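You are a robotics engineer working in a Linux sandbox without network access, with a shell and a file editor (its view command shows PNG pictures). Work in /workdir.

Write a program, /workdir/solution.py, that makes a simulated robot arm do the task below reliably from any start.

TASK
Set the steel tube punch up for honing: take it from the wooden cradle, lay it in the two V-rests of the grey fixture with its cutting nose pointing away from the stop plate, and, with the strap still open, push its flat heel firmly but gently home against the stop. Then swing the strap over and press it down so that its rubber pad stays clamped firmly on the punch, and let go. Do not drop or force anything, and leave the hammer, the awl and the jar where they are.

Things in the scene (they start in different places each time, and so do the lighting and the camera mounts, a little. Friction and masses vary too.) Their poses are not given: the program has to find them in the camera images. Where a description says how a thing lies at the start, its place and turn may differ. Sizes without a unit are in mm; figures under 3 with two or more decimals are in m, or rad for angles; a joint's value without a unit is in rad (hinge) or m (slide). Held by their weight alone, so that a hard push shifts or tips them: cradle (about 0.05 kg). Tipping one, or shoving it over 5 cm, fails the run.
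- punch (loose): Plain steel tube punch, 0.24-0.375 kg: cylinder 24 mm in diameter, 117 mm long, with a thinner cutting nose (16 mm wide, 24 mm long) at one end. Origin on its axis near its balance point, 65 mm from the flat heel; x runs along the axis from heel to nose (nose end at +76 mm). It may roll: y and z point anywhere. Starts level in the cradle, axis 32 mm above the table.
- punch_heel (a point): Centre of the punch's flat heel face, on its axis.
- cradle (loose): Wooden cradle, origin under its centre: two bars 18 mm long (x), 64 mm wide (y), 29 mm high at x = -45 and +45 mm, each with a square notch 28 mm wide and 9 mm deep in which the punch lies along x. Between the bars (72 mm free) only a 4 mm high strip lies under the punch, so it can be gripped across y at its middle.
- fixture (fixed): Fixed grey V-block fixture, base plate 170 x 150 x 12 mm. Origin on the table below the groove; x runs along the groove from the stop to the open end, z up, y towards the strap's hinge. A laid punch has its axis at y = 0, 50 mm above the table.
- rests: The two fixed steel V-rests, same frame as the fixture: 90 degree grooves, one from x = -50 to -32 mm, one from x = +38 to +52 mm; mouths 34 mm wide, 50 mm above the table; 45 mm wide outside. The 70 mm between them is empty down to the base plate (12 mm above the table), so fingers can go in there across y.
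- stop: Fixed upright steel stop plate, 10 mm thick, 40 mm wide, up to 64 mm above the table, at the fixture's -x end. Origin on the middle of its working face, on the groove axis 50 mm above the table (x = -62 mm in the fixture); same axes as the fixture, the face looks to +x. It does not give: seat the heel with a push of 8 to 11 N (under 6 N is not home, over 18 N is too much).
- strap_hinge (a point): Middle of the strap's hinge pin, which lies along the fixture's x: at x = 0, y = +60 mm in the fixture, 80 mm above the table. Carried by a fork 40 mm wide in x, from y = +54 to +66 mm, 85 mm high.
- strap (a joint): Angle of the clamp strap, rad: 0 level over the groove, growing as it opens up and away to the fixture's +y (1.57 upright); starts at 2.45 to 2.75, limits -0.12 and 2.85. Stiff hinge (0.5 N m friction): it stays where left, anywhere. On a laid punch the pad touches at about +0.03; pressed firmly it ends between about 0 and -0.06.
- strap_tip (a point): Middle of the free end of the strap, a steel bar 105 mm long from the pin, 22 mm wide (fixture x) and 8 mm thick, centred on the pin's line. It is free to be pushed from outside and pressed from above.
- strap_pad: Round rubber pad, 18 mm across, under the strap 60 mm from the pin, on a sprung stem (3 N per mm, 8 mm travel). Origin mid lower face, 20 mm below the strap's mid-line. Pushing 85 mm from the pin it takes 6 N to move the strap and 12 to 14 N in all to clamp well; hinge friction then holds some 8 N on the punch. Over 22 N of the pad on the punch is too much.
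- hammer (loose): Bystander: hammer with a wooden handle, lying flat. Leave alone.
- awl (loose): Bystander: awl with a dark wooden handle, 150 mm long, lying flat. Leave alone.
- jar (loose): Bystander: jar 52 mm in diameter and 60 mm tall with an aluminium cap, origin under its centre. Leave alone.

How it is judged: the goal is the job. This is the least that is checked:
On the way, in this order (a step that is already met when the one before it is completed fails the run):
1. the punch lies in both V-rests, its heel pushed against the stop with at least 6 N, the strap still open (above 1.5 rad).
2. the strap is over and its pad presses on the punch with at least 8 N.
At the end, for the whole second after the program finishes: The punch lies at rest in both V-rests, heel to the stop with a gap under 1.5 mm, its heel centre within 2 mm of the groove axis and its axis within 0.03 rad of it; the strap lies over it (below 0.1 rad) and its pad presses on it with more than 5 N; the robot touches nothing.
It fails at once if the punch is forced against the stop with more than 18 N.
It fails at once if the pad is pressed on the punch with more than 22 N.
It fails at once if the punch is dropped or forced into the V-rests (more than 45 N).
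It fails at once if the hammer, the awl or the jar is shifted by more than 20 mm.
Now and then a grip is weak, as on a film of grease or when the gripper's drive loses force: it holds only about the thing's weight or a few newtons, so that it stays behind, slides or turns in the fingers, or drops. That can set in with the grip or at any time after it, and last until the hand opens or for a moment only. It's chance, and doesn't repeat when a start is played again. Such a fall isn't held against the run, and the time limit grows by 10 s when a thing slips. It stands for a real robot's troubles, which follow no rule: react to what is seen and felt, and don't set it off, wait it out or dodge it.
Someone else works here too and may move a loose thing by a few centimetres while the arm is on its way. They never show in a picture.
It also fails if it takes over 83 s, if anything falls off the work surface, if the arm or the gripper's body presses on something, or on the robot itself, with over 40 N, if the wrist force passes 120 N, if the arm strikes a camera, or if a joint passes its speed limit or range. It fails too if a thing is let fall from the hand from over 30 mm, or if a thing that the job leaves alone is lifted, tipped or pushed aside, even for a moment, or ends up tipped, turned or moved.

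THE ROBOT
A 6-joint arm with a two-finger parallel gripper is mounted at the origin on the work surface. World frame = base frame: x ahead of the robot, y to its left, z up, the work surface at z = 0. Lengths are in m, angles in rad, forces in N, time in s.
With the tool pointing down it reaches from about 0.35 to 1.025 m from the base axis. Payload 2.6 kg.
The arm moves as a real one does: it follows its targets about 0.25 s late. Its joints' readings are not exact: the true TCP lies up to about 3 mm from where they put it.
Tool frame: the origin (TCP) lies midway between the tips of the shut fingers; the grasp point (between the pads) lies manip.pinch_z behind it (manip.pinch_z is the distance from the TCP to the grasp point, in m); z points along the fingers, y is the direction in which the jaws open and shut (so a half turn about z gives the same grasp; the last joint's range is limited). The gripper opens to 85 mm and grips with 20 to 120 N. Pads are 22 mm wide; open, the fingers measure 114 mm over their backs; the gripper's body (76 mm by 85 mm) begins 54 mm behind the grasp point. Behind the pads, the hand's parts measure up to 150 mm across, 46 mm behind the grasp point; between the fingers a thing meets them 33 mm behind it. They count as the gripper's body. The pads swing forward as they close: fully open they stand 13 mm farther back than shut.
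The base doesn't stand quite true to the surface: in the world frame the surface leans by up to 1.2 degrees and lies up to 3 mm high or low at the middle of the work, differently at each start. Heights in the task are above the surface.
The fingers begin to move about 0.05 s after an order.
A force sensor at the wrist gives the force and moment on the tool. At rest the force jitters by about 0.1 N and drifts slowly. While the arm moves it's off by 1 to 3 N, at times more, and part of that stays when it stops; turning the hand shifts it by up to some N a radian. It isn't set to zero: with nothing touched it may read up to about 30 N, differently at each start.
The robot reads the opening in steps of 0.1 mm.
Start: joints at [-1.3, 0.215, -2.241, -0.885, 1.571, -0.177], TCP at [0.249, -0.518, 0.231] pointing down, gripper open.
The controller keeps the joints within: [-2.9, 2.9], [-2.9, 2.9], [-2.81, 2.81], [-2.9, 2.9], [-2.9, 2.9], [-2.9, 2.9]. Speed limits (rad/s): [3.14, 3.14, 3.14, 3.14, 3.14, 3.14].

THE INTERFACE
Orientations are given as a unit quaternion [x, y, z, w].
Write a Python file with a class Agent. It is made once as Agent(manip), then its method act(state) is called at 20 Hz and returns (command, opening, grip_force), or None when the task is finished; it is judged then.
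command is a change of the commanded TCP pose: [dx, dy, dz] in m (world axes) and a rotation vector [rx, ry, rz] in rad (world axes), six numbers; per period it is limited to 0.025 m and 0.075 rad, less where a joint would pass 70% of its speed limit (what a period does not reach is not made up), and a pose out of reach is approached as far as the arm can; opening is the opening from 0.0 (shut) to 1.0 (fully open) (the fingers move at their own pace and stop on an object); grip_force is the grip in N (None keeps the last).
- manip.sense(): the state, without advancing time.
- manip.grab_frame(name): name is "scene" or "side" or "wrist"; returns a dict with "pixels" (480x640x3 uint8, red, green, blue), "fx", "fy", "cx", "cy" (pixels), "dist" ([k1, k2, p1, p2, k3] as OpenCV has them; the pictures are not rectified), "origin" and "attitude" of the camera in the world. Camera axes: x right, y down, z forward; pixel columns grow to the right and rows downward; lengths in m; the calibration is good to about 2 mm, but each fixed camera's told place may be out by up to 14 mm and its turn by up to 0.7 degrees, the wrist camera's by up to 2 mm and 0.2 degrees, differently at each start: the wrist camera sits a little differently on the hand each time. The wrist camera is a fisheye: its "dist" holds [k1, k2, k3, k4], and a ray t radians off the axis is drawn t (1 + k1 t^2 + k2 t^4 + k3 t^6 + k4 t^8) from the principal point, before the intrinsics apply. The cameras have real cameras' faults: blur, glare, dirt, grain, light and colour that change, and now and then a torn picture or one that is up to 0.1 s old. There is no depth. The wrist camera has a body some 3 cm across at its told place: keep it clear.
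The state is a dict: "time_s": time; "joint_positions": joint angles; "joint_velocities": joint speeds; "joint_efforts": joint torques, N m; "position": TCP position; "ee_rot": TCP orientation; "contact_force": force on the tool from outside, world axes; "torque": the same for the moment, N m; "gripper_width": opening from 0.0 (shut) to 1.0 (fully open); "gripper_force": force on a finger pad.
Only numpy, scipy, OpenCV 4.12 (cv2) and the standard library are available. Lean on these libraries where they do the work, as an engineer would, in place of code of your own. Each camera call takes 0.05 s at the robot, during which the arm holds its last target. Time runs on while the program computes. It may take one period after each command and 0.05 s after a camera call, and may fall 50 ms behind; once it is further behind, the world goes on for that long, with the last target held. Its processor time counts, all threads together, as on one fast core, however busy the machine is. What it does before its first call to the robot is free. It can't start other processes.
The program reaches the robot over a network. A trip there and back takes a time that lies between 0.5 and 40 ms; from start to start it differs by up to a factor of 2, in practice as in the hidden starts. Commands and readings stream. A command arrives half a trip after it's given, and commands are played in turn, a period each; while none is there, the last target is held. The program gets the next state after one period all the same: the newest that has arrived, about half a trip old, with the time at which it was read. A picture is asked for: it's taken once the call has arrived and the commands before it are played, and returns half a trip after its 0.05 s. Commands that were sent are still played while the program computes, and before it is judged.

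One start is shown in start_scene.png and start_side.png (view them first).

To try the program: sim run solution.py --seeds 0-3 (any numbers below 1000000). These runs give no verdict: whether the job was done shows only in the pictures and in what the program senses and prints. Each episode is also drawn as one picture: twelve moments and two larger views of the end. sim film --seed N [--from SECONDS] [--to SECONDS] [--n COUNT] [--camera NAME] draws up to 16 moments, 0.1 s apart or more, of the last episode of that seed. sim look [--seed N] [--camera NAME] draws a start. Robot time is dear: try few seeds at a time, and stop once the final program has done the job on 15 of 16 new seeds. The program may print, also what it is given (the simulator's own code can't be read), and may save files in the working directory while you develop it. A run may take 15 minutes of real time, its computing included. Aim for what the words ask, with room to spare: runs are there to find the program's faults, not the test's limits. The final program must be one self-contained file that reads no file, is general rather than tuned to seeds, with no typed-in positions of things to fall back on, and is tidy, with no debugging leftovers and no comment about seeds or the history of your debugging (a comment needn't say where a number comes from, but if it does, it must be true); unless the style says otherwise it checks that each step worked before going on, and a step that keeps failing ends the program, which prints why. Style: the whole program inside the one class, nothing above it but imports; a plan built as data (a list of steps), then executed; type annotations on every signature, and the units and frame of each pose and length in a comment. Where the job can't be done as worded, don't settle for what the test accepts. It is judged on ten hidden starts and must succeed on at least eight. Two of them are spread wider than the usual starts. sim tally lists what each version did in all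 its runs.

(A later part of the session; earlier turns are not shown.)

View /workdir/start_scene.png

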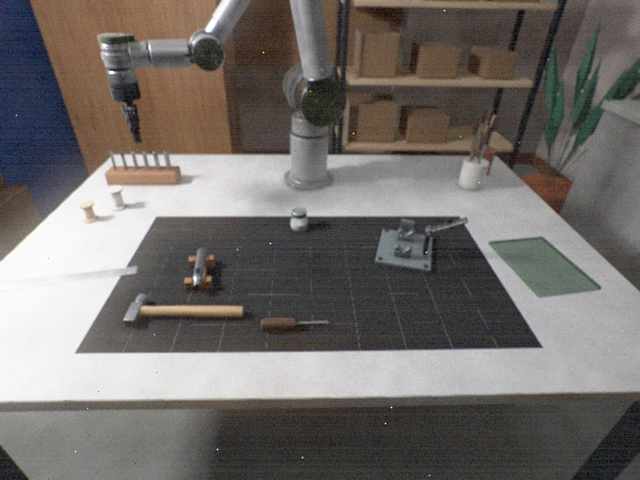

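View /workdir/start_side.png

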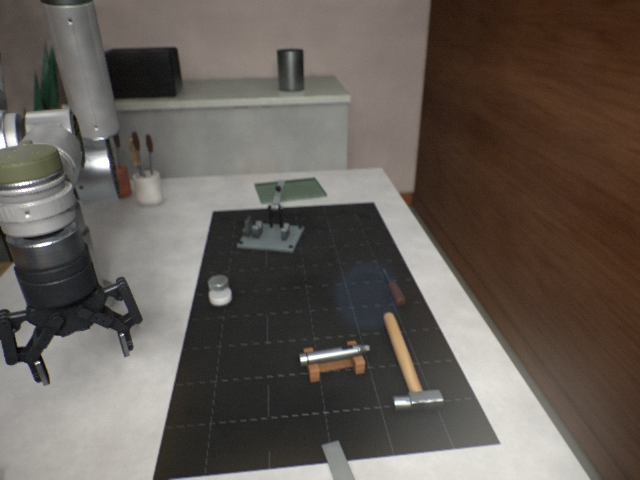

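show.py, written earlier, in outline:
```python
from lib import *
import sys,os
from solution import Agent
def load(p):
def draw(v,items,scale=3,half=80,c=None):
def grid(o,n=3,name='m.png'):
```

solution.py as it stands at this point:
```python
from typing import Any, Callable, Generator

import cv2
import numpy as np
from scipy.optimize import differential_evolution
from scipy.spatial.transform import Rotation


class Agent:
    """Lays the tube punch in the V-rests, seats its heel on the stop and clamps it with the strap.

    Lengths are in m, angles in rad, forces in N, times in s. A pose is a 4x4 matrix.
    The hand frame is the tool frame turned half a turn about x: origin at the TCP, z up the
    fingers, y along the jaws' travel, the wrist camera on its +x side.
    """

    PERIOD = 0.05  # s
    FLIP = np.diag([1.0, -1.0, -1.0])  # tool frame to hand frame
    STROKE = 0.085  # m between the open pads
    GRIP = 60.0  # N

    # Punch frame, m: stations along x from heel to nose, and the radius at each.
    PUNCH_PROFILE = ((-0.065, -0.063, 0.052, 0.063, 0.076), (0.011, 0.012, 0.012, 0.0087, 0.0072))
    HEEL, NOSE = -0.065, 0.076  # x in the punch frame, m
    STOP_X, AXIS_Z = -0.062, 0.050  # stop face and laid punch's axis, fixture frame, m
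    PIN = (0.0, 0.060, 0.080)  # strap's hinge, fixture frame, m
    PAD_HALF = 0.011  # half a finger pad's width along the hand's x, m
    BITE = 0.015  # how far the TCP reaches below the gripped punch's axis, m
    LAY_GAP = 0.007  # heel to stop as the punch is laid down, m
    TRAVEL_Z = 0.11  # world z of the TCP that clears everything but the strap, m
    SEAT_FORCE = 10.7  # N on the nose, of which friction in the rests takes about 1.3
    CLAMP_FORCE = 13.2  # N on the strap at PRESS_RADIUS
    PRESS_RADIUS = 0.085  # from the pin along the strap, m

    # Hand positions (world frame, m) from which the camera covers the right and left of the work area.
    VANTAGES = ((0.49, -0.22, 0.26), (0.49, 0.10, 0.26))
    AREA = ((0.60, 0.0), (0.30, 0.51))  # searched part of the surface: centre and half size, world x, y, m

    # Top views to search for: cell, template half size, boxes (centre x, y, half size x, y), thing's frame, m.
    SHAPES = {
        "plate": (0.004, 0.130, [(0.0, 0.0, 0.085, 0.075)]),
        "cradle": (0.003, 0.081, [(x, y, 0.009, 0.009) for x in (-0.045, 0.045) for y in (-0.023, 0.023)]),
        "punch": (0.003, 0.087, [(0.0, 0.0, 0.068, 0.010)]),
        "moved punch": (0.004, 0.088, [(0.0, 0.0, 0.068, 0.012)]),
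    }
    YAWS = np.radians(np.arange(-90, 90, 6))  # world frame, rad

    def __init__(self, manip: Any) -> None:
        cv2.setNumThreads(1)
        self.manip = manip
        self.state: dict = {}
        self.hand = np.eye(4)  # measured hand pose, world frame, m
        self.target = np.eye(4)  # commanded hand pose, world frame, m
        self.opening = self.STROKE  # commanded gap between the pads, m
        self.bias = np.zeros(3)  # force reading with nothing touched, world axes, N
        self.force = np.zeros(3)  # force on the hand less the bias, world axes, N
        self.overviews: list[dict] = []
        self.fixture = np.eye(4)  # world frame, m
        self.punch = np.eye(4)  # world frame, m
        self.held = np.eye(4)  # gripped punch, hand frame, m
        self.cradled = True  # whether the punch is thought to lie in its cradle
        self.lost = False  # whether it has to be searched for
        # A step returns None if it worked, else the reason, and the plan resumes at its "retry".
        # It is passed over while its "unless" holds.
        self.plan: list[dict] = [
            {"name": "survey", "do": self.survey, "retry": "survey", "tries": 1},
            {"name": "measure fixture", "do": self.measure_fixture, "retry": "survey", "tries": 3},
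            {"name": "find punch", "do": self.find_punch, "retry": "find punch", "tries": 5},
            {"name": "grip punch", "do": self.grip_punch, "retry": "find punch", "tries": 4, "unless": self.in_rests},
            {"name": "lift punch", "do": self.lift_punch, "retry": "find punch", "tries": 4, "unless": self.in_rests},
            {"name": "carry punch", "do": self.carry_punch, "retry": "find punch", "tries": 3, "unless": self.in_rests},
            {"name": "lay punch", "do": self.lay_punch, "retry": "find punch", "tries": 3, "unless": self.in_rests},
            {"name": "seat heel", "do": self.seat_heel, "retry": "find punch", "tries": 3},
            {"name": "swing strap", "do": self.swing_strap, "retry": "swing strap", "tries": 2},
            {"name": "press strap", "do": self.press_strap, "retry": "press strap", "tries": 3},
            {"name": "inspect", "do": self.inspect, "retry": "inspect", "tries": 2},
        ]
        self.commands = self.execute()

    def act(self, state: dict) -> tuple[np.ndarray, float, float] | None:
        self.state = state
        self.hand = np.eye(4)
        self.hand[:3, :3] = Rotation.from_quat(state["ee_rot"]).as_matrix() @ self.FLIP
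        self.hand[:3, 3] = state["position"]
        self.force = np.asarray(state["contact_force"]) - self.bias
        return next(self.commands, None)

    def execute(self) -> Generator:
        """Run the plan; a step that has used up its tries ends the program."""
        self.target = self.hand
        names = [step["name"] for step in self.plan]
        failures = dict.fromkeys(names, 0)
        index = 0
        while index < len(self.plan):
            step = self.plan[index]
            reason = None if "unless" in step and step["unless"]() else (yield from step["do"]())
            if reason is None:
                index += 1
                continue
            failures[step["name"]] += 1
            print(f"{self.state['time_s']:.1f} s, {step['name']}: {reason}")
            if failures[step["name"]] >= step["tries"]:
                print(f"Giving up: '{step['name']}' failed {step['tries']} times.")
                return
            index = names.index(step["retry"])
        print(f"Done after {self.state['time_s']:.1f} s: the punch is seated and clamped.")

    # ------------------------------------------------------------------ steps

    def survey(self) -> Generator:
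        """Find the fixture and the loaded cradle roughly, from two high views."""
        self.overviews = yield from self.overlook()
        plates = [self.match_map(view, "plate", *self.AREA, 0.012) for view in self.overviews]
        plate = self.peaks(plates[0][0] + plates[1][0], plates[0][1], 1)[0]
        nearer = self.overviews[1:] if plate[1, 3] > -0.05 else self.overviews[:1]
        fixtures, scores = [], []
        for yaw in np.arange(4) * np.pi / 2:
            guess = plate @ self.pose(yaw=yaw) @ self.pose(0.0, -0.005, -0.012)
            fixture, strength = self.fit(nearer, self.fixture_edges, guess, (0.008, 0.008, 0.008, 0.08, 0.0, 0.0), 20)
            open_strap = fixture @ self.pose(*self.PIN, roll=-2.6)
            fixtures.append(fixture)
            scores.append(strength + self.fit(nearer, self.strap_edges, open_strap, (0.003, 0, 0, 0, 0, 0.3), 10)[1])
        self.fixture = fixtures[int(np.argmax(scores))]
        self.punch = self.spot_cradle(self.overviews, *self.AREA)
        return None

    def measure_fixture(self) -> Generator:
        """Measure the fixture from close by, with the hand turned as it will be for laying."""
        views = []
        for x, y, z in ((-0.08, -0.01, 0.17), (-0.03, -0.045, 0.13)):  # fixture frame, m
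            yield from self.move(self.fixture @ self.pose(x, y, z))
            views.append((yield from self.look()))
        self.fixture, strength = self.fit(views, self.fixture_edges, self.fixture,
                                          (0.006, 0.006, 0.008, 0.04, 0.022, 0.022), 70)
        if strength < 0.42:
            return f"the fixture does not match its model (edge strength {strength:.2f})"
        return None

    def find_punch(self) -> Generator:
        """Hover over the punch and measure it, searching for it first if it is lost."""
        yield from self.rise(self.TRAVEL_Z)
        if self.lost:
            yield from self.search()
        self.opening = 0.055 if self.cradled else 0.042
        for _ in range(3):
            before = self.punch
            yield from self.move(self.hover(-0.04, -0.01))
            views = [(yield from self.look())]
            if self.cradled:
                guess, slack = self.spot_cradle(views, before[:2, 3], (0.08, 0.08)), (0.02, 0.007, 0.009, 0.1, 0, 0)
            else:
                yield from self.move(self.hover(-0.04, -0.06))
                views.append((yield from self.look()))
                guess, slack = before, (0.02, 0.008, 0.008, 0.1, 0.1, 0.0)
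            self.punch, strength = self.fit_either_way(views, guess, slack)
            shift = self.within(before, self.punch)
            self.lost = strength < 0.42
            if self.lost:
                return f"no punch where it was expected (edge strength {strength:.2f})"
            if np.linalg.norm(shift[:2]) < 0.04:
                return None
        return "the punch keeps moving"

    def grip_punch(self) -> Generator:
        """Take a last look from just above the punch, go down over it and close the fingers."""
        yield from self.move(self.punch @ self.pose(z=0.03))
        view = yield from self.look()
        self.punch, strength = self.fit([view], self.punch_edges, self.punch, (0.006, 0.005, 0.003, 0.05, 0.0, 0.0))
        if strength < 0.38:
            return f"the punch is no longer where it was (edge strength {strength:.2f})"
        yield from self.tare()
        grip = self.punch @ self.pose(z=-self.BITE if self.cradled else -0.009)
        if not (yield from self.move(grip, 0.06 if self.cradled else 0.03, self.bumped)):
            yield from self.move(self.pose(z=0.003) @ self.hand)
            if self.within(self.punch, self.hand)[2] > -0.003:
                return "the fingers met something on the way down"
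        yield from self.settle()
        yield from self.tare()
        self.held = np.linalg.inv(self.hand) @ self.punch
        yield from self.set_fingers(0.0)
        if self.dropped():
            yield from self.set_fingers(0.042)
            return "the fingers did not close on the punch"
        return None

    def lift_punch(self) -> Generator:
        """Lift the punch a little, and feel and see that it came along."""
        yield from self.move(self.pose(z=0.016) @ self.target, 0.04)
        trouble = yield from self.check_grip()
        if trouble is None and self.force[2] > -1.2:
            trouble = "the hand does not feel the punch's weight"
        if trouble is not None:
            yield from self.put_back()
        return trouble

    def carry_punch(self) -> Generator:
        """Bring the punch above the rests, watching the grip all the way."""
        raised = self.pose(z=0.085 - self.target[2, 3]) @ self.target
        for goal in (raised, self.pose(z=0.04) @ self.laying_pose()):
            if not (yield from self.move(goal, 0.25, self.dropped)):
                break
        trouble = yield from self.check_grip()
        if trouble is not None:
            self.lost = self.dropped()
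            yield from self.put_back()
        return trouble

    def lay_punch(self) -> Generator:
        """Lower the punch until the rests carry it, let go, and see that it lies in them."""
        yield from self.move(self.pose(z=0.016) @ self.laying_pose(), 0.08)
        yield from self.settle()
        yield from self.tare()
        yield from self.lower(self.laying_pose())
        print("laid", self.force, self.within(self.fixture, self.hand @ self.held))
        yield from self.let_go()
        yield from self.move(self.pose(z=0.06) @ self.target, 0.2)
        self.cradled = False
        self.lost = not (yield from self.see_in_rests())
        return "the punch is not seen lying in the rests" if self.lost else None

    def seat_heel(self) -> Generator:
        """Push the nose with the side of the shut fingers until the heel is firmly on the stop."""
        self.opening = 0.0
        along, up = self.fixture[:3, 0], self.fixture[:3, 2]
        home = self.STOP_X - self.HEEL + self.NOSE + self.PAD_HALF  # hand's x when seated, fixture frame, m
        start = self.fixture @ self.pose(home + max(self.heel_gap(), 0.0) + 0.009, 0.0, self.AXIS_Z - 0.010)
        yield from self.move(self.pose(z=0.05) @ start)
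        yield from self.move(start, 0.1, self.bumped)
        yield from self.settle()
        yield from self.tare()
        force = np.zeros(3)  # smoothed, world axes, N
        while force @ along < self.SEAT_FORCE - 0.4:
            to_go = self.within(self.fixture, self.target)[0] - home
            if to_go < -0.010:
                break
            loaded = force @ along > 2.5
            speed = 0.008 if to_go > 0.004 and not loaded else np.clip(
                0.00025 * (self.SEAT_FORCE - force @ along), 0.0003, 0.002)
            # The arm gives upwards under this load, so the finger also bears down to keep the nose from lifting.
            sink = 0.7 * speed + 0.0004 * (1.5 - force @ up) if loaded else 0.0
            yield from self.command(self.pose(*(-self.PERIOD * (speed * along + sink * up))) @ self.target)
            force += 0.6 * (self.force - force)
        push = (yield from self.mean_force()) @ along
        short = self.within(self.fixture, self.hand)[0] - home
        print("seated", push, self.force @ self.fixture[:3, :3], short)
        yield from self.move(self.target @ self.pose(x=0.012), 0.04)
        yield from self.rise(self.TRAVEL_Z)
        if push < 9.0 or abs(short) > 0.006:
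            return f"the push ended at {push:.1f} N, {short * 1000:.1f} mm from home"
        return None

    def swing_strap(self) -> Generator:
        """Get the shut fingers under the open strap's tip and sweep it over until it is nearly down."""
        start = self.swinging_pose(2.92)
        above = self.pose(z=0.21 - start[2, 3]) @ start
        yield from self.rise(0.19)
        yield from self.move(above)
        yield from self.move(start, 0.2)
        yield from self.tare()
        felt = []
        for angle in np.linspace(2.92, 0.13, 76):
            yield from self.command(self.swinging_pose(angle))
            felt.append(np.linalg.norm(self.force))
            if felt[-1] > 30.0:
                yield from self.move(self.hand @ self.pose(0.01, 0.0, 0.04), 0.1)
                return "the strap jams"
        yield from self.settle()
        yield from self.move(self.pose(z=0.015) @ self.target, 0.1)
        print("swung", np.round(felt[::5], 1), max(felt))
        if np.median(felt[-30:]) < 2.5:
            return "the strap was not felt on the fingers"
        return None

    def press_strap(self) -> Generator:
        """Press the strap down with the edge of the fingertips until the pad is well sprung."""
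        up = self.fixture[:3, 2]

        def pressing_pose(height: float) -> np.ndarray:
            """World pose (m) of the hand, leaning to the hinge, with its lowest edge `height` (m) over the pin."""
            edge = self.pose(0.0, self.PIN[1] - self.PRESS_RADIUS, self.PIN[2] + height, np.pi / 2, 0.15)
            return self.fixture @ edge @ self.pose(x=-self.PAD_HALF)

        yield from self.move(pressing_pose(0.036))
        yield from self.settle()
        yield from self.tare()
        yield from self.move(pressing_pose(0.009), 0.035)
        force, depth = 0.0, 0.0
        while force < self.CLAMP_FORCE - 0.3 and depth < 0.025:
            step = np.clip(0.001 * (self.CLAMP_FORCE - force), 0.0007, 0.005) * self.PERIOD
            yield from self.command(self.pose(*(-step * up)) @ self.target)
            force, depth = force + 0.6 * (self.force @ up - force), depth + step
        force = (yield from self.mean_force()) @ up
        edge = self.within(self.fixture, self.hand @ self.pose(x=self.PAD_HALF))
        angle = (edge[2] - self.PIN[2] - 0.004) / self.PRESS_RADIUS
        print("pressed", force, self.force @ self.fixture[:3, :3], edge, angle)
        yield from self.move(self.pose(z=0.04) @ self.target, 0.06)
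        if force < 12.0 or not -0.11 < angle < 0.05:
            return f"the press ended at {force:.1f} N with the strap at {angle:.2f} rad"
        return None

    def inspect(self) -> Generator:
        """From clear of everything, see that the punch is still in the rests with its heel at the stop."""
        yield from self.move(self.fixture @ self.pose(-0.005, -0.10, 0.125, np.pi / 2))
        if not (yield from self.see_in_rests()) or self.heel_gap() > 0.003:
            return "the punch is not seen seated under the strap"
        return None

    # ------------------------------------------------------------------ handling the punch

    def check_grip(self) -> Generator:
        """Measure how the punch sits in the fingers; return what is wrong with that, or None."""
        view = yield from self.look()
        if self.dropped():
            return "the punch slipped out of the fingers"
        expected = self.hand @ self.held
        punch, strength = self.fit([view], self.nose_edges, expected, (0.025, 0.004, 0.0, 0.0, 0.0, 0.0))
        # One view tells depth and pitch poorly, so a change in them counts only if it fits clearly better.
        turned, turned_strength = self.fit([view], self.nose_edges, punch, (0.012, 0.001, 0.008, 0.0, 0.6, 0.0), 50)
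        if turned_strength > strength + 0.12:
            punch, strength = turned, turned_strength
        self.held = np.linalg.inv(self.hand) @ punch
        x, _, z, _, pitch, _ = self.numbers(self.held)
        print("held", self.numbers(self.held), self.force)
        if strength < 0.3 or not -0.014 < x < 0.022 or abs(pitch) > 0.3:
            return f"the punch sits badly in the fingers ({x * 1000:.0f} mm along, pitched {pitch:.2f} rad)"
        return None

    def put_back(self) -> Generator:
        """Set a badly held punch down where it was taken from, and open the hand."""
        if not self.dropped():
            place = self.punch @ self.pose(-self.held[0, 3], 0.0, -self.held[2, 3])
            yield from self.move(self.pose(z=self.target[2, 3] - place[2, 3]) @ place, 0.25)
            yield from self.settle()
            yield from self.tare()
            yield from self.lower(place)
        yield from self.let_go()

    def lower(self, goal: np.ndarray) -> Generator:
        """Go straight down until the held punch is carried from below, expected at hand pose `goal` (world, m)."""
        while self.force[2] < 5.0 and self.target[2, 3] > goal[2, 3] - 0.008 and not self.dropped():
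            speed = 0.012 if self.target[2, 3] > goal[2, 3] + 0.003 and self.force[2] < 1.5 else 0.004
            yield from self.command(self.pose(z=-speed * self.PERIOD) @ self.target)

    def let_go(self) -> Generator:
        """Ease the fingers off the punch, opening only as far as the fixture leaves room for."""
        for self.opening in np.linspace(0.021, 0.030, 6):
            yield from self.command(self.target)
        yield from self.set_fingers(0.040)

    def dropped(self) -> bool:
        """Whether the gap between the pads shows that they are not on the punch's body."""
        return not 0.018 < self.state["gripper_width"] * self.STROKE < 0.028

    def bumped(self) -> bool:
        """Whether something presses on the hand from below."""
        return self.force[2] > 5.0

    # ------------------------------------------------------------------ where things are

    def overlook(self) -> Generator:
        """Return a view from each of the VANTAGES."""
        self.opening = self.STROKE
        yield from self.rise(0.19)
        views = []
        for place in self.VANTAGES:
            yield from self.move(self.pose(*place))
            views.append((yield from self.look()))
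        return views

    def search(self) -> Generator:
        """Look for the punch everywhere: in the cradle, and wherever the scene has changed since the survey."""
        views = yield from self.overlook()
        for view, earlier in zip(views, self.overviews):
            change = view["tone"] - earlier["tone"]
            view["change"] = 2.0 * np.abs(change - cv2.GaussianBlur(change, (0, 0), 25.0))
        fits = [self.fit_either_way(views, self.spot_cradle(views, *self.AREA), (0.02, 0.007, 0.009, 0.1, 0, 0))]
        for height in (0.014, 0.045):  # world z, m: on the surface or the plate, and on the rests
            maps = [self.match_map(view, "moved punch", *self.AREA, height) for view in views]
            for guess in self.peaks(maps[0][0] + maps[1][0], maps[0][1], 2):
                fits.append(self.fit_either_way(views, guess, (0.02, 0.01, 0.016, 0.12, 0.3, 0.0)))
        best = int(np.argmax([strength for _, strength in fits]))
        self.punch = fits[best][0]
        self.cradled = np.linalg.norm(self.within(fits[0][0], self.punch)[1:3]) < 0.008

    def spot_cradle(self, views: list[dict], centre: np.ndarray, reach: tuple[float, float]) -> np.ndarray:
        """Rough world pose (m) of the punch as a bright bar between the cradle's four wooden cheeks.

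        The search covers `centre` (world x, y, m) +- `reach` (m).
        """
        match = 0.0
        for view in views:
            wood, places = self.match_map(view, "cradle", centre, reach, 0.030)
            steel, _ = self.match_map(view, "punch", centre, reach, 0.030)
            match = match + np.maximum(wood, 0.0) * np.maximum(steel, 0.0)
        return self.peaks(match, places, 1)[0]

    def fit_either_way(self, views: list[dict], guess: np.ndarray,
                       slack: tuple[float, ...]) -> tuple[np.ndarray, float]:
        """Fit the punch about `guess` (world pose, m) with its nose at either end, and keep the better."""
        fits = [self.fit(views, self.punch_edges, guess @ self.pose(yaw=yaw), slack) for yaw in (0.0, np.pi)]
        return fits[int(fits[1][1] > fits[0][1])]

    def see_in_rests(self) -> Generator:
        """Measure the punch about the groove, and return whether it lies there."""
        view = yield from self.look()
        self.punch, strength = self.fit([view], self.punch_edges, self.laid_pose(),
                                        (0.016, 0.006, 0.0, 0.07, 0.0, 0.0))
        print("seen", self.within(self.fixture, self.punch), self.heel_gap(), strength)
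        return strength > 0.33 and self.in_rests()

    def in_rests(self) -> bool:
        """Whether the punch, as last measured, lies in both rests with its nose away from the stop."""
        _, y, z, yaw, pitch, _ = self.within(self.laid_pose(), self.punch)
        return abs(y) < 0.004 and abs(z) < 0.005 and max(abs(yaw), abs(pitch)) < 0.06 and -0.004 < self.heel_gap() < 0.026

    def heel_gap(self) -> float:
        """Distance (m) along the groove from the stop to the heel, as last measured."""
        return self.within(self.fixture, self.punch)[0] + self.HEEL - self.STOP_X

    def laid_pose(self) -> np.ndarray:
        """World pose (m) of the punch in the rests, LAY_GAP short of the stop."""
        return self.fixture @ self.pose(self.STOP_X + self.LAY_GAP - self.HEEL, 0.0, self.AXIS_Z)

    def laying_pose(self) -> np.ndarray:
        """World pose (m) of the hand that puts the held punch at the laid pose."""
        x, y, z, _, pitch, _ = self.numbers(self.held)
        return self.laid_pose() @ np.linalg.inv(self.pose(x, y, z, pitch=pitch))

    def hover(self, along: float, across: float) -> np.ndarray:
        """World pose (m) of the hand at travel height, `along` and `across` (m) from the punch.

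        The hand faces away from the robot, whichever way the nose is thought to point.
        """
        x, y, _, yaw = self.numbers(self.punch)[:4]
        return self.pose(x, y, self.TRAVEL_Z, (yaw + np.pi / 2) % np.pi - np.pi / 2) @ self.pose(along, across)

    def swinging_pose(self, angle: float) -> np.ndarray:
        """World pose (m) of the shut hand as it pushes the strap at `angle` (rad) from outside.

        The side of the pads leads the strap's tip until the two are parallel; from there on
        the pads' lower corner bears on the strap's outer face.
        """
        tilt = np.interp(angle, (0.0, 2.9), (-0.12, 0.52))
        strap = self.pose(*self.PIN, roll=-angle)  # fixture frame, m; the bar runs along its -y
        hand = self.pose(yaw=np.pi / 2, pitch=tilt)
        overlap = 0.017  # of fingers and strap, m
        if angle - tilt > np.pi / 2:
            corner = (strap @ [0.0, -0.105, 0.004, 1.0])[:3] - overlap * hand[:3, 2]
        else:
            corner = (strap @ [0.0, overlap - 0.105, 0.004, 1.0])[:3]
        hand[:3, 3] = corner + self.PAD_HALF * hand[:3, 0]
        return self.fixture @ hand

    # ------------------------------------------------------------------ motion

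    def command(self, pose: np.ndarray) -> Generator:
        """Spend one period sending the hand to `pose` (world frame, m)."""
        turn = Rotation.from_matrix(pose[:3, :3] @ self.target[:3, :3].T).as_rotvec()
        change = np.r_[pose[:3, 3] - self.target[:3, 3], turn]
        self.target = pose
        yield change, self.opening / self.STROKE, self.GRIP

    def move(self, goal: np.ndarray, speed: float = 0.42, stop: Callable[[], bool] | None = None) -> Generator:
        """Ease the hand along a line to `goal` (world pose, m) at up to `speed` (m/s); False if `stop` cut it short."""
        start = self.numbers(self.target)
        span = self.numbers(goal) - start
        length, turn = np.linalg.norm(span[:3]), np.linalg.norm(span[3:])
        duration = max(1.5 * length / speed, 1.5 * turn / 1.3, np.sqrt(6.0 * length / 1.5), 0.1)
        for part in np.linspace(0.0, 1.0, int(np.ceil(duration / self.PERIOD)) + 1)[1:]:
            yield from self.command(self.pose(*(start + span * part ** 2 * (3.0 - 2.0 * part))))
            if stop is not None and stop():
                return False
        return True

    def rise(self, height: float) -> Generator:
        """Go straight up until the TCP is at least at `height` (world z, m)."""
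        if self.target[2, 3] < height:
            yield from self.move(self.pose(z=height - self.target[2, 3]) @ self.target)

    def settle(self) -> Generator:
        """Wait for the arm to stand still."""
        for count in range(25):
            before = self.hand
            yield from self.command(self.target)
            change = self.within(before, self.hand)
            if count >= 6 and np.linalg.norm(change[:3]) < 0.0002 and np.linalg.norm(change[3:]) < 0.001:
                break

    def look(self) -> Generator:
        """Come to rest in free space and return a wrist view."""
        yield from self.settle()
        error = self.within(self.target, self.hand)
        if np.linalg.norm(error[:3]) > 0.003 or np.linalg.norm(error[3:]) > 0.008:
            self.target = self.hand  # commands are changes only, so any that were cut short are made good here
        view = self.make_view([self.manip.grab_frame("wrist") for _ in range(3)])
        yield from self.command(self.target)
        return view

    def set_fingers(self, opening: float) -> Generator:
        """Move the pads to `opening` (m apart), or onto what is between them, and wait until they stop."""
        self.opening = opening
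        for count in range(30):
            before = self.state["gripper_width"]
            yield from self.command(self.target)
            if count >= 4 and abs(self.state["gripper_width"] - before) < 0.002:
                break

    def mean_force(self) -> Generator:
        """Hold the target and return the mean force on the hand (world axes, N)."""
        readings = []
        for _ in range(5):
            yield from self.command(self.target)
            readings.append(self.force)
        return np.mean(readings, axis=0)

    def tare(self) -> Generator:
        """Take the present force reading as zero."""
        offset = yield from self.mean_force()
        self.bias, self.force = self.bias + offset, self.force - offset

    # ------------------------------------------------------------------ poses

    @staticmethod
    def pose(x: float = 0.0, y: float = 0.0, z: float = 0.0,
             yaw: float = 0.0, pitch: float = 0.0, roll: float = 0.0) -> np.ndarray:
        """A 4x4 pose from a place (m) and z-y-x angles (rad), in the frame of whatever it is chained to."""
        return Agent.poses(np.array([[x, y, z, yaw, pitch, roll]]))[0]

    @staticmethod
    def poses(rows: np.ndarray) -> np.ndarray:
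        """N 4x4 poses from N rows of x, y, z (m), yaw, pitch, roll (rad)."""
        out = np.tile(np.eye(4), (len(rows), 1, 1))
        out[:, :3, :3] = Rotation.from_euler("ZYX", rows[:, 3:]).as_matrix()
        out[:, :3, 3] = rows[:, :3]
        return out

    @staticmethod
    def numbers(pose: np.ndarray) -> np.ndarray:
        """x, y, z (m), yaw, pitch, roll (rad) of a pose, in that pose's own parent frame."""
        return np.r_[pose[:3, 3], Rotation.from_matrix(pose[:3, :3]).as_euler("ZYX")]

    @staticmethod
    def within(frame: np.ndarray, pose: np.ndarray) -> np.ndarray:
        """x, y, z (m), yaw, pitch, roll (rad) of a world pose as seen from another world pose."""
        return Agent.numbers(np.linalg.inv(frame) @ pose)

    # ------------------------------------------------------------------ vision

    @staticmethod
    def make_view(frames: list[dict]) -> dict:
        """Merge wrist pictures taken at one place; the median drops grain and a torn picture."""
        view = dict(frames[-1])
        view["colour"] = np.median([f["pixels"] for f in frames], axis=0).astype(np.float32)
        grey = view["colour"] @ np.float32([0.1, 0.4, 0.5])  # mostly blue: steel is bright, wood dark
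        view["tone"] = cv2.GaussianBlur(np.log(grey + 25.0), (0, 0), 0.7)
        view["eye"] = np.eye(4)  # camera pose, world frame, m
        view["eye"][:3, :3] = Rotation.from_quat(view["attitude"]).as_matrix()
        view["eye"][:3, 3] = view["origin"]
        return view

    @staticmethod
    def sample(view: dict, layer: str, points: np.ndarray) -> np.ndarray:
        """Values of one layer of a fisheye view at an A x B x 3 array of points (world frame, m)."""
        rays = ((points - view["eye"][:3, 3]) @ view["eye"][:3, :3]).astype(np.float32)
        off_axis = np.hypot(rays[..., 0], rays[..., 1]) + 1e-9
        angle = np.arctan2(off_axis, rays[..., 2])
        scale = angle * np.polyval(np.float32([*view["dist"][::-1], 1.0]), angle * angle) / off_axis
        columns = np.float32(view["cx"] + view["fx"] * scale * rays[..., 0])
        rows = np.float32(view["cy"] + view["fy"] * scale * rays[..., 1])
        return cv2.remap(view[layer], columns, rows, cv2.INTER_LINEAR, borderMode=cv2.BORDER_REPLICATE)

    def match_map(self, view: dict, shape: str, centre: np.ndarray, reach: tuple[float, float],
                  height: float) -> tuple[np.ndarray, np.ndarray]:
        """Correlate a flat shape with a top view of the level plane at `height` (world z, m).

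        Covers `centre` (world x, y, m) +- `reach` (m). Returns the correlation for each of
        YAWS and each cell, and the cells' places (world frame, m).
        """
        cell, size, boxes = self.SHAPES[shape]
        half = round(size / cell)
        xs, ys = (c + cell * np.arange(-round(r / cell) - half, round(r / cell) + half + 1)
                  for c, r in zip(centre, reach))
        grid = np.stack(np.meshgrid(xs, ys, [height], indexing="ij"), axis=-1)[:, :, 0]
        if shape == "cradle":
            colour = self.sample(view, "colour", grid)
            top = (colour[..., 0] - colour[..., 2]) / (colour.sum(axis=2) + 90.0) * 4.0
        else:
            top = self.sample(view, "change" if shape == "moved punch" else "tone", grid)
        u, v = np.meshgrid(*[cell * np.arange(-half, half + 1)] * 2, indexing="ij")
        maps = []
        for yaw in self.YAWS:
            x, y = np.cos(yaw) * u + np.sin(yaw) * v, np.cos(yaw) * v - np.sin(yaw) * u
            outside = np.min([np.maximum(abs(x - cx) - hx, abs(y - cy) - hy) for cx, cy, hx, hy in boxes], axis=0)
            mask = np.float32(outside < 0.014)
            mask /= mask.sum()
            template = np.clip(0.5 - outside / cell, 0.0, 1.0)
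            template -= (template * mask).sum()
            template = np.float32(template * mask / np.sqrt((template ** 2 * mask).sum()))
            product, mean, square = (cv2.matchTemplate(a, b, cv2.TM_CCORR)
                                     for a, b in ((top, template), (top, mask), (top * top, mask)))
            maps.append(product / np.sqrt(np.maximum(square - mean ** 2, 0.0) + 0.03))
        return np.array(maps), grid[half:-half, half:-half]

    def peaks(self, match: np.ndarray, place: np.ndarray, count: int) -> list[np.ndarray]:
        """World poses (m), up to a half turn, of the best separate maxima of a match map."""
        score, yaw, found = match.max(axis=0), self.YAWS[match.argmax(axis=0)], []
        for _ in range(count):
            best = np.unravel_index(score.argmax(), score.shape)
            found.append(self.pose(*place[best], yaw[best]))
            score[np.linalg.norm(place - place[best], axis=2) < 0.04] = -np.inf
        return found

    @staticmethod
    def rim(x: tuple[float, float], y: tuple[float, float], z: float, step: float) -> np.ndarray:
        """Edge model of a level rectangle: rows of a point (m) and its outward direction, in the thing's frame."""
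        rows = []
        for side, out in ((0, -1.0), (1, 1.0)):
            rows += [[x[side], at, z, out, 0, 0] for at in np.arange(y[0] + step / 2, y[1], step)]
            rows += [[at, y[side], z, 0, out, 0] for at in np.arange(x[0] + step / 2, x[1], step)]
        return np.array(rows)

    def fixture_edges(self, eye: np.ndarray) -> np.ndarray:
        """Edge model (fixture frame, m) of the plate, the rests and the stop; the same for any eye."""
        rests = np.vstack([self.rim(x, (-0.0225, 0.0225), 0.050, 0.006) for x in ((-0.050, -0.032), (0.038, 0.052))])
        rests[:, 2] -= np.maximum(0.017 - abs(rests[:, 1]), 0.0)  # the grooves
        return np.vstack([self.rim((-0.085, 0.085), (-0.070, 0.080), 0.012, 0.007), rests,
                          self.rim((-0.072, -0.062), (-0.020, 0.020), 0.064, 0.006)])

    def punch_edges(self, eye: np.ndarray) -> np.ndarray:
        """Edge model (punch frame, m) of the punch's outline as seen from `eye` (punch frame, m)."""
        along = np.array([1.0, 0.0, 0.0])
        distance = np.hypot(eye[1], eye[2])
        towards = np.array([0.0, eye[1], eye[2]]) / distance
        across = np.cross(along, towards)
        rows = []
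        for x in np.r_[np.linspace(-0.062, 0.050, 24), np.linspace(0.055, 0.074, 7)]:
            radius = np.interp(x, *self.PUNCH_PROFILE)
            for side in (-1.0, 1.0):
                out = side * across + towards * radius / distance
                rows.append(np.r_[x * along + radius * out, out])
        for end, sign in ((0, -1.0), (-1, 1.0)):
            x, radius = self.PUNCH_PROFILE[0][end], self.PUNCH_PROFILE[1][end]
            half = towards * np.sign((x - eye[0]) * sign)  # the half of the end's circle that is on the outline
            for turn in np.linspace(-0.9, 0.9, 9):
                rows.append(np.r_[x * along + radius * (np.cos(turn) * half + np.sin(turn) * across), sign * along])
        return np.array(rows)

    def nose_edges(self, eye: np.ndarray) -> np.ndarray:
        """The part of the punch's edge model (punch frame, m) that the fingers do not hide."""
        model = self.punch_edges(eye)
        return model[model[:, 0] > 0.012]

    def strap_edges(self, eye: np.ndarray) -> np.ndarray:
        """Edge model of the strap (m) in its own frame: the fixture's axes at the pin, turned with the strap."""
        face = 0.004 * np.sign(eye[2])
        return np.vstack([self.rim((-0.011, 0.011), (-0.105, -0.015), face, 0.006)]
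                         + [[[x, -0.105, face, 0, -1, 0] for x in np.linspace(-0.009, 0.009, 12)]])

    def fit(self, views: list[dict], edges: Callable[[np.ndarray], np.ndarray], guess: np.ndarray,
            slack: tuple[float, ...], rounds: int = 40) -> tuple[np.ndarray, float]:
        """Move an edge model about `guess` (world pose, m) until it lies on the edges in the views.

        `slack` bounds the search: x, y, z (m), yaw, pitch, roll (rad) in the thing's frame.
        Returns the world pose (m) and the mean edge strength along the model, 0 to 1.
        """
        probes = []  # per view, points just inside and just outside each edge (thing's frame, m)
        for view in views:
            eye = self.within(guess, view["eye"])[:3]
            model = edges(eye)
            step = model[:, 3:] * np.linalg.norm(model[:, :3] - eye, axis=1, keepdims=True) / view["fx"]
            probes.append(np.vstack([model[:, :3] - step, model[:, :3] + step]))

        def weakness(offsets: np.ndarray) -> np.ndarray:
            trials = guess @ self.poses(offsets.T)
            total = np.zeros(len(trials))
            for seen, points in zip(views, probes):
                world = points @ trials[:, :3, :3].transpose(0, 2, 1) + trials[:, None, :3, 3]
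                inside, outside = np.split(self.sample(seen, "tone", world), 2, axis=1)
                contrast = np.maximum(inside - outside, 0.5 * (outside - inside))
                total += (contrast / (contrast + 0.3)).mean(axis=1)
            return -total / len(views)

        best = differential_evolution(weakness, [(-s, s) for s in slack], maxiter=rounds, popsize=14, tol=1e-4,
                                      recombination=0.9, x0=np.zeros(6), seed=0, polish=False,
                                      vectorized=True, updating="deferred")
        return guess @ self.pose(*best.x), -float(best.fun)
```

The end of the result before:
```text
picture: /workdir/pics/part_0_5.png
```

```bash
cd /workdir; cat > t2.py <<'E'
from show import *
for p in sorted(glob.glob('data/r_*')):
    L,V,FITS,F=load(p)
    for k in (4,5):
        f=max([f for f in FITS if f[0]==[k]],key=lambda f:f[3]); T=f[2]; eye=A.within(T,V[k]['eye'])[:3]
        t=np.array([0,eye[1],eye[2]]);t/=np.linalg.norm(t); a=np.cross([1,0,0],t)
        xs=np.arange(-.060,-.044,.001)
        P=np.array([[[x,0,0]+.012*(np.cos(u)*t+np.sin(u)*a) for x in xs] for u in np.linspace(-.6,.6,7)])
        pr=A.sample(V[k],'tone',P@T[:3,:3].T+T[:3,3]).mean(0); print(xs[pr.argmin()].round(4),pr.round(1))
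E
python3 t2.py
```

```text
-0.052 [4.9 4.9 4.9 4.9 4.9 4.9 4.7 4.3 3.8 3.8 4.2 4.7 4.9 4.9 4.9 4.9]
-0.05 [4.8 4.7 4.7 4.7 4.7 4.7 4.7 4.6 4.4 4.  3.7 3.8 4.1 4.4 4.5 4.5]
-0.051 [5.1 5.1 5.1 5.1 5.1 5.1 5.1 4.9 4.5 4.2 4.3 4.7 5.  5.1 5.1 5.1]
-0.051 [4.5 4.6 4.6 4.7 4.7 4.8 4.7 4.5 4.1 3.8 3.9 4.3 4.6 4.7 4.7 4.7]
-0.051 [4.8 4.8 4.8 4.8 4.8 4.8 4.8 4.5 4.  3.8 4.  4.4 4.7 4.8 4.8 4.8]
-0.05 [4.6 4.6 4.6 4.6 4.6 4.6 4.6 4.5 4.3 3.9 3.7 3.9 4.3 4.5 4.5 4.5]
-0.05 [4.8 4.8 4.8 4.9 4.9 4.9 4.9 4.7 4.3 3.9 3.8 4.3 4.7 4.9 4.9 4.9]
-0.05 [4.6 4.6 4.6 4.6 4.6 4.6 4.6 4.6 4.3 4.  3.8 4.  4.4 4.6 4.6 4.6]
```

```bash
cd /workdir; cat head.txt steps.txt part_poses.txt part_vis.txt > solution.py; rm head.txt steps.txt part_*.txt
cat > ed.py <<'E'
def edit(*pairs):
    s=open('/workdir/solution.py').read()
    for a,b in zip(pairs[::2],pairs[1::2]):
        if isinstance(a,tuple):
            i=s.index(a[0]); j=s.index(a[1],i); s=s[:i]+b+s[j:]
        else:
            assert s.count(a)==1,(s.count(a),a); s=s.replace(a,b)
    open('/workdir/solution.py','w').write(s)
E
python3 - <<'E'
from ed import edit
edit('''sign * along])
        return np.array(rows)''','''sign * along])
        for x, sign in ((-0.052, 1.0), (-0.0494, -1.0)):  # the dark ring near the heel
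            for turn in np.linspace(-0.8, 0.8, 7):
                rows.append(np.r_[x * along + 0.012 * (np.cos(turn) * towards + np.sin(turn) * across), sign * along])
        return np.array(rows)''',
"of the punch's outline as seen","of the punch's outline and ring as seen",
('        start = self.swinging_pose(2.92)','        felt = []'),'''        start = self.swinging_pose(2.92)
        outside = start @ self.pose(0.02, 0.0, 0.07)  # up the fingers' own line and clear of the strap's tip
        yield from self.rise(0.19)
        yield from self.move(self.pose(z=0.20 - outside[2, 3]) @ outside)
        yield from self.move(outside)
        yield from self.move(start, 0.2)
        yield from self.settle()
        yield from self.tare()
''',
'''        yield from self.move(self.pose(z=0.015) @ self.target, 0.1)
''','''        yield from self.move(self.pose(z=0.015) @ self.target)
''',
('        force = np.zeros(3)  # smoothed','        short = self'),'''        force = np.zeros(3)  # smoothed, fixture axes, N
        level = self.hand[:3, 3] @ up  # height of the finger before the load comes on, m
        steady = 0
        for _ in range(300):
            to_go = self.within(self.fixture, self.target)[0] - home
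            steady = steady + 1 if force[0] > self.SEAT_FORCE - 0.7 and force[2] > 0.3 else 0
            if steady >= 4 or to_go < -0.014 or force[0] > 14.0:
                break
            speed, sink = np.clip(0.00035 * (self.SEAT_FORCE - force[0]), 0.0, 0.002), 0.0  # m/s
            if force[0] < 2.5:
                level = self.hand[:3, 3] @ up
                speed = 0.009 if to_go > 0.004 else speed
            else:  # the arm gives upwards under the load, so it also bears down to keep the nose in its rest
                lifted = max(self.hand[:3, 3] @ up - level, 0.0) if force[2] < 0.0 else 0.0
                sink = 0.7 * speed + 0.0005 * (1.5 - force[2]) + 2.5 * lifted
            yield from self.command(self.pose(*(-self.PERIOD * (speed * along + sink * up))) @ self.target)
            force += 0.6 * (self.force @ self.fixture[:3, :3] - force)
''',
('        print("seated"','        return None\n\n    def swing'),'''        print("seated", force, short)
        yield from self.move(start, 0.06)
        yield from self.rise(self.TRAVEL_Z)
        if steady < 4 or abs(short) > 0.006:
            return f"the push ended at {force[0]:.1f} N, {short * 1000:.1f} mm from home"
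''',
'max(self.heel_gap(), 0.0) + 0.009','max(self.heel_gap(), 0.0) + 0.008',
'''        while force < self.CLAMP_FORCE - 0.3 and depth < 0.025:
            step = np.clip(0.001 * (self.CLAMP_FORCE - force), 0.0007, 0.005) * self.PERIOD''','''        while force < self.CLAMP_FORCE - 0.5 and depth < 0.025:
            step = np.clip(0.0013 * (self.CLAMP_FORCE - force), 0.0012, 0.007) * self.PERIOD''',
('        while self.force[2] < 5.0 and','\n    def let_go'),'''        across = self.hand[:3, 1]
        aim = self.pose(*(across * (across @ (goal[:3, 3] - self.hand[:3, 3]))))  # makes up for joint friction
        yield from self.command(aim @ self.target)
        while self.target[2, 3] > goal[2, 3] - 0.008 and not self.dropped():
            side, carried = self.force @ across, self.force[2]
            if carried > 9.0 or (carried > 4.5 and abs(side) < 0.4 * carried):
                break
            speed = 0.012 if self.target[2, 3] > goal[2, 3] + 0.005 and carried < 1.5 else 0.004  # m/s
            drift = 0.0015 * side if carried > 1.0 else 0.0  # m/s; lets a groove's flank centre the punch
            yield from self.command(self.pose(*(self.PERIOD * (drift * across - [0.0, 0.0, speed]))) @ self.target)
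''',
'''        start = self.numbers(self.target)
        span = self.numbers(goal) - start
''','''        start, end = self.numbers(self.target), self.numbers(goal)
        for row in (start, end):  # turn the way that keeps the last joint within its range
            bearing = np.arctan2(row[1], row[0]) - 0.18
            row[3] = bearing + (row[3] - bearing + np.pi) % (2.0 * np.pi) - np.pi
        span = end - start
''')
E
cat > t2.py <<'E'
from show import *
for p in sorted(glob.glob('data/r_*')):
    L,V,FITS,F=load(p)
    fs=[f for f in FITS if f[0]==[4]]
    print([round(A.fit([V[4]],A.punch_edges,f[4],f[5])[1],3) for f in fs], [round(A.fit(V[:2],A.punch_edges,f[4],f[5])[1],3) for f in fs])
E
python3 t2.py
cat > f_drop.py <<'E'

VERB=0
def FAULT(s,c):
    frac=(abs(s.L[0]['contact_force'][0])*7.3)%1*.8+.1
    if s.cur=='carry_punch' and s.fault is None and s.hand[1,3]>s.punch[1,3]+frac*(s.fixture[1,3]-s.punch[1,3]):
        s.fault=s.state['time_s']; print('   INJECT drop',frac,s.hand[:3,3]); globals()['VERB']=1
    if s.fault is not None and s.state['time_s']<s.fault+.15: return c[0],.31,c[2]
    return c
E
python3 build.py f_drop.py; sim run dev.py --seeds 8-10
```

```text
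[0.658, 0.513] [0.557, 0.479]
[0.585, 0.506] [0.541, 0.495]
[0.631, 0.513] [0.534, 0.47]
[0.648, 0.509] [0.614, 0.554]
seed 8: ran (55.23 s, 3.36 s of it while the program computed)
  peaks (forces smoothed over 0.04 s; joint_speed as a share of its limit): {'wrist_N': 54.91, 'joint_speed': 0.38}
  printed:
    [0.0] > survey
    [4.2] > measure_fixture
    [8.5] > find_punch
    [10.8] > grip_punch
    [14.7] > lift_punch
    held [-0.001   0.0005  0.0136 -0.0001  0.0052  0.0004] [-0.0906 -0.2851 -2.9471]
    [15.9] > carry_punch
       INJECT drop 0.4715191816218134 [ 0.4917 -0.0707  0.0845]
    19.8 s, carry punch: the punch slipped out of the fingers
    [19.8] > find_punch
        fit punch_edges [8, 9] [ 0.4579 -0.2817  0.0258 -0.6146  0.      0.    ] 0.372
        fit punch_edges [8, 9] [ 0.4491 -0.2746  0.0271  2.5257  0.      0.    ] 0.391
        fit punch_edges [8, 9] [ 0.503   0.0709  0.0128 -0.008  -0.0068  0.    ] 0.73
        fit punch_edges [8, 9] [ 0.5126  0.0708  0.0129 -3.1269 -0.005   0.    ] 0.657
        fit punch_edges [8, 9] [ 0.524   0.0723  0.0215  0.029  -0.0087  0.    ] 0.465
        fit punch_edges [8, 9] [ 0.5283  0.0719  0.0174 -3.1084  0.1222 -0.    ] 0.598
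        fit punch_edges [8, 9] [ 0.4597 -0.2812  0.0291 -0.4077 -0.1318  0.    ] 0.369
        fit punch_edges [8, 9] [ 0.4537 -0.2765  0.0291  2.7379  0.2174  0.    ] 0.414
        fit punch_edges [8, 9] [ 0.4149 -0.2637  0.0297 -0.5678  0.2988 -0.    ] 0.327
        fit punch_edges [8, 9] [ 0.4396 -0.2662  0.0512  2.7335  0.0146  0.    ] 0.321
        fit punch_edges [10, 11] [ 0.5035  0.0725  0.0113  0.0005  0.0258 -0.0001] 0.775
        fit punch_edges [10, 11] [ 0.5143  0.0724  0.0116 -3.1349 -0.0924  0.0001] 0.63
    [29.6] > grip_punch
        fit punch_edges [12] [ 0.5037  0.0727  0.0108 -0.0016  0.0258 -0.0001] 0.724
    33.4 s, grip punch: the fingers met something on the way down
    [33.4] > find_punch
        fit punch_edges [13, 14] [ 0.504   0.0725  0.0124 -0.0011  0.044  -0.0001] 0.775
        fit punch_edges [13, 14] [ 0.5139  0.0724  0.0114  3.1396 -0.0426  0.0001] 0.628
    [36.4] > grip_punch
        fit punch_edges [15] [ 0.504   0.0729  0.0109 -0.0005  0.044  -0.0001] 0.708
    40.2 s, grip punch: the fingers met something on the way down
    [40.2] > find_punch
        fit punch_edges [16, 17] [ 0.5038  0.0727  0.0117 -0.0041  0.0441 -0.0002] 0.773
        fit punch_edges [16, 17] [ 0.5141  0.0723  0.0113 -3.1383 -0.116  -0.0001] 0.623
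    [43.3] > grip_punch
        fit punch_edges [18] [ 0.5035  0.0726  0.0102 -0.0055  0.0441 -0.0003] 0.71
    47.0 s, grip punch: the fingers met something on the way down
    [47.0] > find_punch
        fit punch_edges [19, 20] [ 0.5038  0.0726  0.012  -0.0015  0.03   -0.0001] 0.776
        fit punch_edges [19, 20] [ 0.5144  0.0723  0.0115 -3.1312 -0.1308 -0.0004] 0.63
    [50.1] > grip_punch
        fit punch_edges [21] [ 0.5038  0.0725  0.0109 -0.0017  0.03   -0.0001] 0.715
    53.9 s, grip punch: the fingers met something on the way down
    Giving up: 'grip punch' failed 4 times.
    LOG /workdir/data/r_-0.20_0.39.pk
seed 9: ran (68.23 s, 3.23 s of it while the program computed)
  peaks (forces smoothed over 0.04 s; joint_speed as a share of its limit): {'wrist_N': 16.19, 'joint_speed': 0.29}
  printed:
    [0.0] > survey
    [4.2] > measure_fixture
    [7.9] > find_punch
    [9.8] > grip_punch
    [14.0] > lift_punch
    held [-0.0004 -0.0006  0.0148 -0.0015 -0.0002  0.0002] [ 0.3125  0.29   -2.9342]
    [15.2] > carry_punch
       INJECT drop 0.21246751273487235 [ 0.5343 -0.1106  0.0842]
    18.1 s, carry punch: the punch slipped out of the fingers
    [18.1] > find_punch
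        fit punch_edges [8, 9] [ 0.5106 -0.1491  0.022   0.5112  0.      0.    ] 0.365
        fit punch_edges [8, 9] [ 0.5012 -0.1543  0.021  -2.6396  0.      0.    ] 0.362
        fit punch_edges [8, 9] [ 0.5429 -0.0633  0.0147  0.3036  0.0505  0.    ] 0.656
        fit punch_edges [8, 9] [ 0.5529 -0.0593  0.0161 -2.7931 -0.0199  0.    ] 0.601
        fit punch_edges [8, 9] [ 0.8136  0.408  -0.0008 -1.4769  0.0536 -0.    ] 0.337
        fit punch_edges [8, 9] [0.8131 0.4077 0.0004 1.5133 0.0666 0.    ] 0.32
        fit punch_edges [8, 9] [ 0.5146 -0.1527  0.041   0.4572  0.2978  0.    ] 0.317
        fit punch_edges [8, 9] [ 0.5122 -0.1469  0.0291 -2.6031  0.2234  0.    ] 0.382
        fit punch_edges [8, 9] [ 0.4618 -0.1771  0.0291  0.4726  0.2999  0.    ] 0.286
        fit punch_edges [8, 9] [ 0.476  -0.1725  0.0344 -2.8003  0.207   0.    ] 0.243
        fit punch_edges [10, 11] [ 0.5439 -0.0616  0.0108  0.32    0.1025  0.0008] 0.665
        fit punch_edges [10, 11] [ 0.5544 -0.058   0.0091 -2.8087 -0.1496 -0.0015] 0.556
    [28.2] > grip_punch
        fit punch_edges [12] [ 0.5437 -0.0627  0.0081  0.2964  0.1025 -0.0016] 0.588
    [33.0] > lift_punch
        fit nose_edges [13] [ 0.5437 -0.065   0.024   0.296   0.1028 -0.0018] 0.561
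        fit nose_edges [13] [ 0.5444 -0.0645  0.0159  0.2963 -0.0612 -0.0018] 0.631
    held [-0.0011 -0.0022  0.0088 -0.0015  0.0001 -0.0002] [-0.3432 -0.2578 -3.2277]
    [34.2] > carry_punch
        fit nose_edges [14] [ 0.6764  0.0521  0.0856  0.1722  0.0161 -0.009 ] 0.477
        fit nose_edges [14] [ 0.6773  0.0517  0.078   0.1744 -0.2227 -0.0092] 0.498
    held [-0.0017 -0.0004  0.0088 -0.0015  0.0001 -0.0002] [-0.0913 -0.3437 -3.0487]
    [36.6] > lay_punch
    laid [-0.6115  3.0128  8.4697] [ 0.0111  0.0005  0.0508 -0.0009 -0.002   0.0012]
        fit punch_edges [15] [ 0.6775  0.0499  0.0456  0.1688  0.0161 -0.0092] 0.468
    seen [ 0.0106 -0.0003  0.05   -0.0036  0.     -0.    ] 0.0076025132979179455 0.4676061272621155
    [42.0] > seat_heel
    seated [11.5954  0.9287  5.4566] 0.00218178623834428
    [50.8] > swing_strap
    swung [0.3 1.5 1.3 6.2 6.1 5.9 6.6 7.1 6.  7.4 7.  7.4 6.6 7.2 5.9 6.6] 7.882446156285624
    [60.0] > press_strap
    pressed 13.03218457914746 [-8.8759 -2.5862 13.2962] [ 0.0009 -0.0256  0.0814  1.5714  0.1544 -0.0012] -0.030127049046653514
    [65.6] > inspect
        fit punch_edges [16] [ 0.6726  0.0494  0.0457  0.1743  0.0161 -0.0091] 0.458
    seen [ 0.0056  0.0001  0.05    0.002   0.     -0.    ] 0.0026144334129960534 0.4579334557056427
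    Done after 66.9 s: the punch is seated and clamped.
    LOG /workdir/data/r_-4.68_-3.12.pk
seed 10: ran (66.24 s, 2.42 s of it while the program computed)
  peaks (forces smoothed over 0.04 s; joint_speed as a share of its limit): {'wrist_N': 15.21, 'joint_speed': 0.45}
  printed:
    [0.0] > survey
    [4.2] > measure_fixture
    [8.3] > find_punch
    [10.8] > grip_punch
    [14.7] > lift_punch
    held [-0.      0.0015  0.0148 -0.0014 -0.0002 -0.0001] [-0.1811 -0.1829 -3.1163]
    [15.9] > carry_punch
       INJECT drop 0.3353101290440037 [ 0.4975 -0.1977  0.0819]
    19.5 s, carry punch: the punch slipped out of the fingers
    [19.5] > find_punch
        fit punch_edges [8, 9] [ 0.4424 -0.3284  0.0227  0.4917  0.      0.    ] 0.427
        fit punch_edges [8, 9] [ 0.4322 -0.3341  0.021  -2.6461  0.      0.    ] 0.443
        fit punch_edges [8, 9] [ 0.4913 -0.0208  0.0141  0.1574  0.01    0.    ] 0.704
        fit punch_edges [8, 9] [ 0.5014 -0.0185  0.0147 -2.959  -0.035   0.    ] 0.653
        fit punch_edges [8, 9] [ 0.4327 -0.3079  0.0299  0.5178  0.093   0.    ] 0.356
        fit punch_edges [8, 9] [ 0.4326 -0.308   0.03   -2.6083  0.03    0.    ] 0.393
        fit punch_edges [8, 9] [ 0.4217 -0.3377  0.0299  0.522  -0.2977  0.    ] 0.443
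        fit punch_edges [8, 9] [ 0.4345 -0.3311  0.029  -2.6501  0.1273  0.    ] 0.456
        fit punch_edges [8, 9] [ 0.8031  0.3374  0.0603 -1.683  -0.128   0.    ] 0.257
        fit punch_edges [8, 9] [ 0.7962  0.3404  0.0295  1.671  -0.187   0.    ] 0.262
        fit punch_edges [10, 11] [ 0.4922 -0.0189  0.0124  0.1674  0.0749  0.0001] 0.716
        fit punch_edges [10, 11] [ 0.502  -0.0169  0.0103 -2.9515 -0.1099 -0.0003] 0.613
    [28.4] > grip_punch
        fit punch_edges [12] [ 0.4922 -0.0196  0.0106  0.1588  0.0749 -0.0005] 0.656
    [33.1] > lift_punch
        fit nose_edges [13] [ 0.4916 -0.019   0.0265  0.1588  0.0749 -0.0005] 0.647
        fit nose_edges [13] [ 0.4917 -0.0188  0.0288  0.1588  0.0989 -0.0005] 0.653
    held [-0.001   0.0002  0.0089 -0.0015 -0.0001 -0.0001] [ 0.3079 -0.2155 -2.5415]
    [34.4] > carry_punch
        fit nose_edges [14] [ 0.6363  0.0588  0.0874 -0.2091  0.0122 -0.0046] 0.512
        fit nose_edges [14] [ 0.6362  0.0589  0.0896 -0.2093  0.0521 -0.0046] 0.518
    held [-0.0013  0.0001  0.0089 -0.0015 -0.0001 -0.0001] [-0.39    0.137  -2.5548]
    [36.8] > lay_punch
    laid [-1.2663 -1.2366  4.8628] [ 0.0107 -0.0006  0.052   0.0001 -0.0009  0.0012]
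        fit punch_edges [15] [ 0.6365  0.0583  0.0475 -0.1927  0.0121 -0.0047] 0.54
    seen [0.0103 0.     0.05   0.0165 0.     0.    ] 0.0072587314355362365 0.5403168201446533
    [41.9] > seat_heel
    seated [11.4953  0.8492  5.5443] 0.003282643512618394
    [49.2] > swing_strap
    swung [0.2 1.5 0.8 0.9 8.  5.7 5.9 5.5 6.  7.9 6.7 5.7 7.4 6.4 6.5 6.1] 8.644727691443576
    [58.4] > press_strap
    pressed 13.14573189539607 [-5.1062 -6.2907 13.3029] [ 0.0023 -0.0259  0.0832  1.571   0.1554 -0.0051] -0.009624594674553746
    [63.6] > inspect
        fit punch_edges [16] [ 0.6298  0.0586  0.0475 -0.2503  0.0118 -0.0054] 0.429
    seen [ 0.0036 -0.001   0.05   -0.0412  0.      0.    ] 0.0005552017459483638 0.42857009172439575
    Done after 64.9 s: the punch is seated and clamped.
    LOG /workdir/data/r_3.05_15.61.pk
seed 8 drawn, picture: /workdir/pics/film_14_8.png
seed 9 drawn, picture: /workdir/pics/film_14_9.png
seed 10 drawn, picture: /workdir/pics/film_14_10.png
3 run
```

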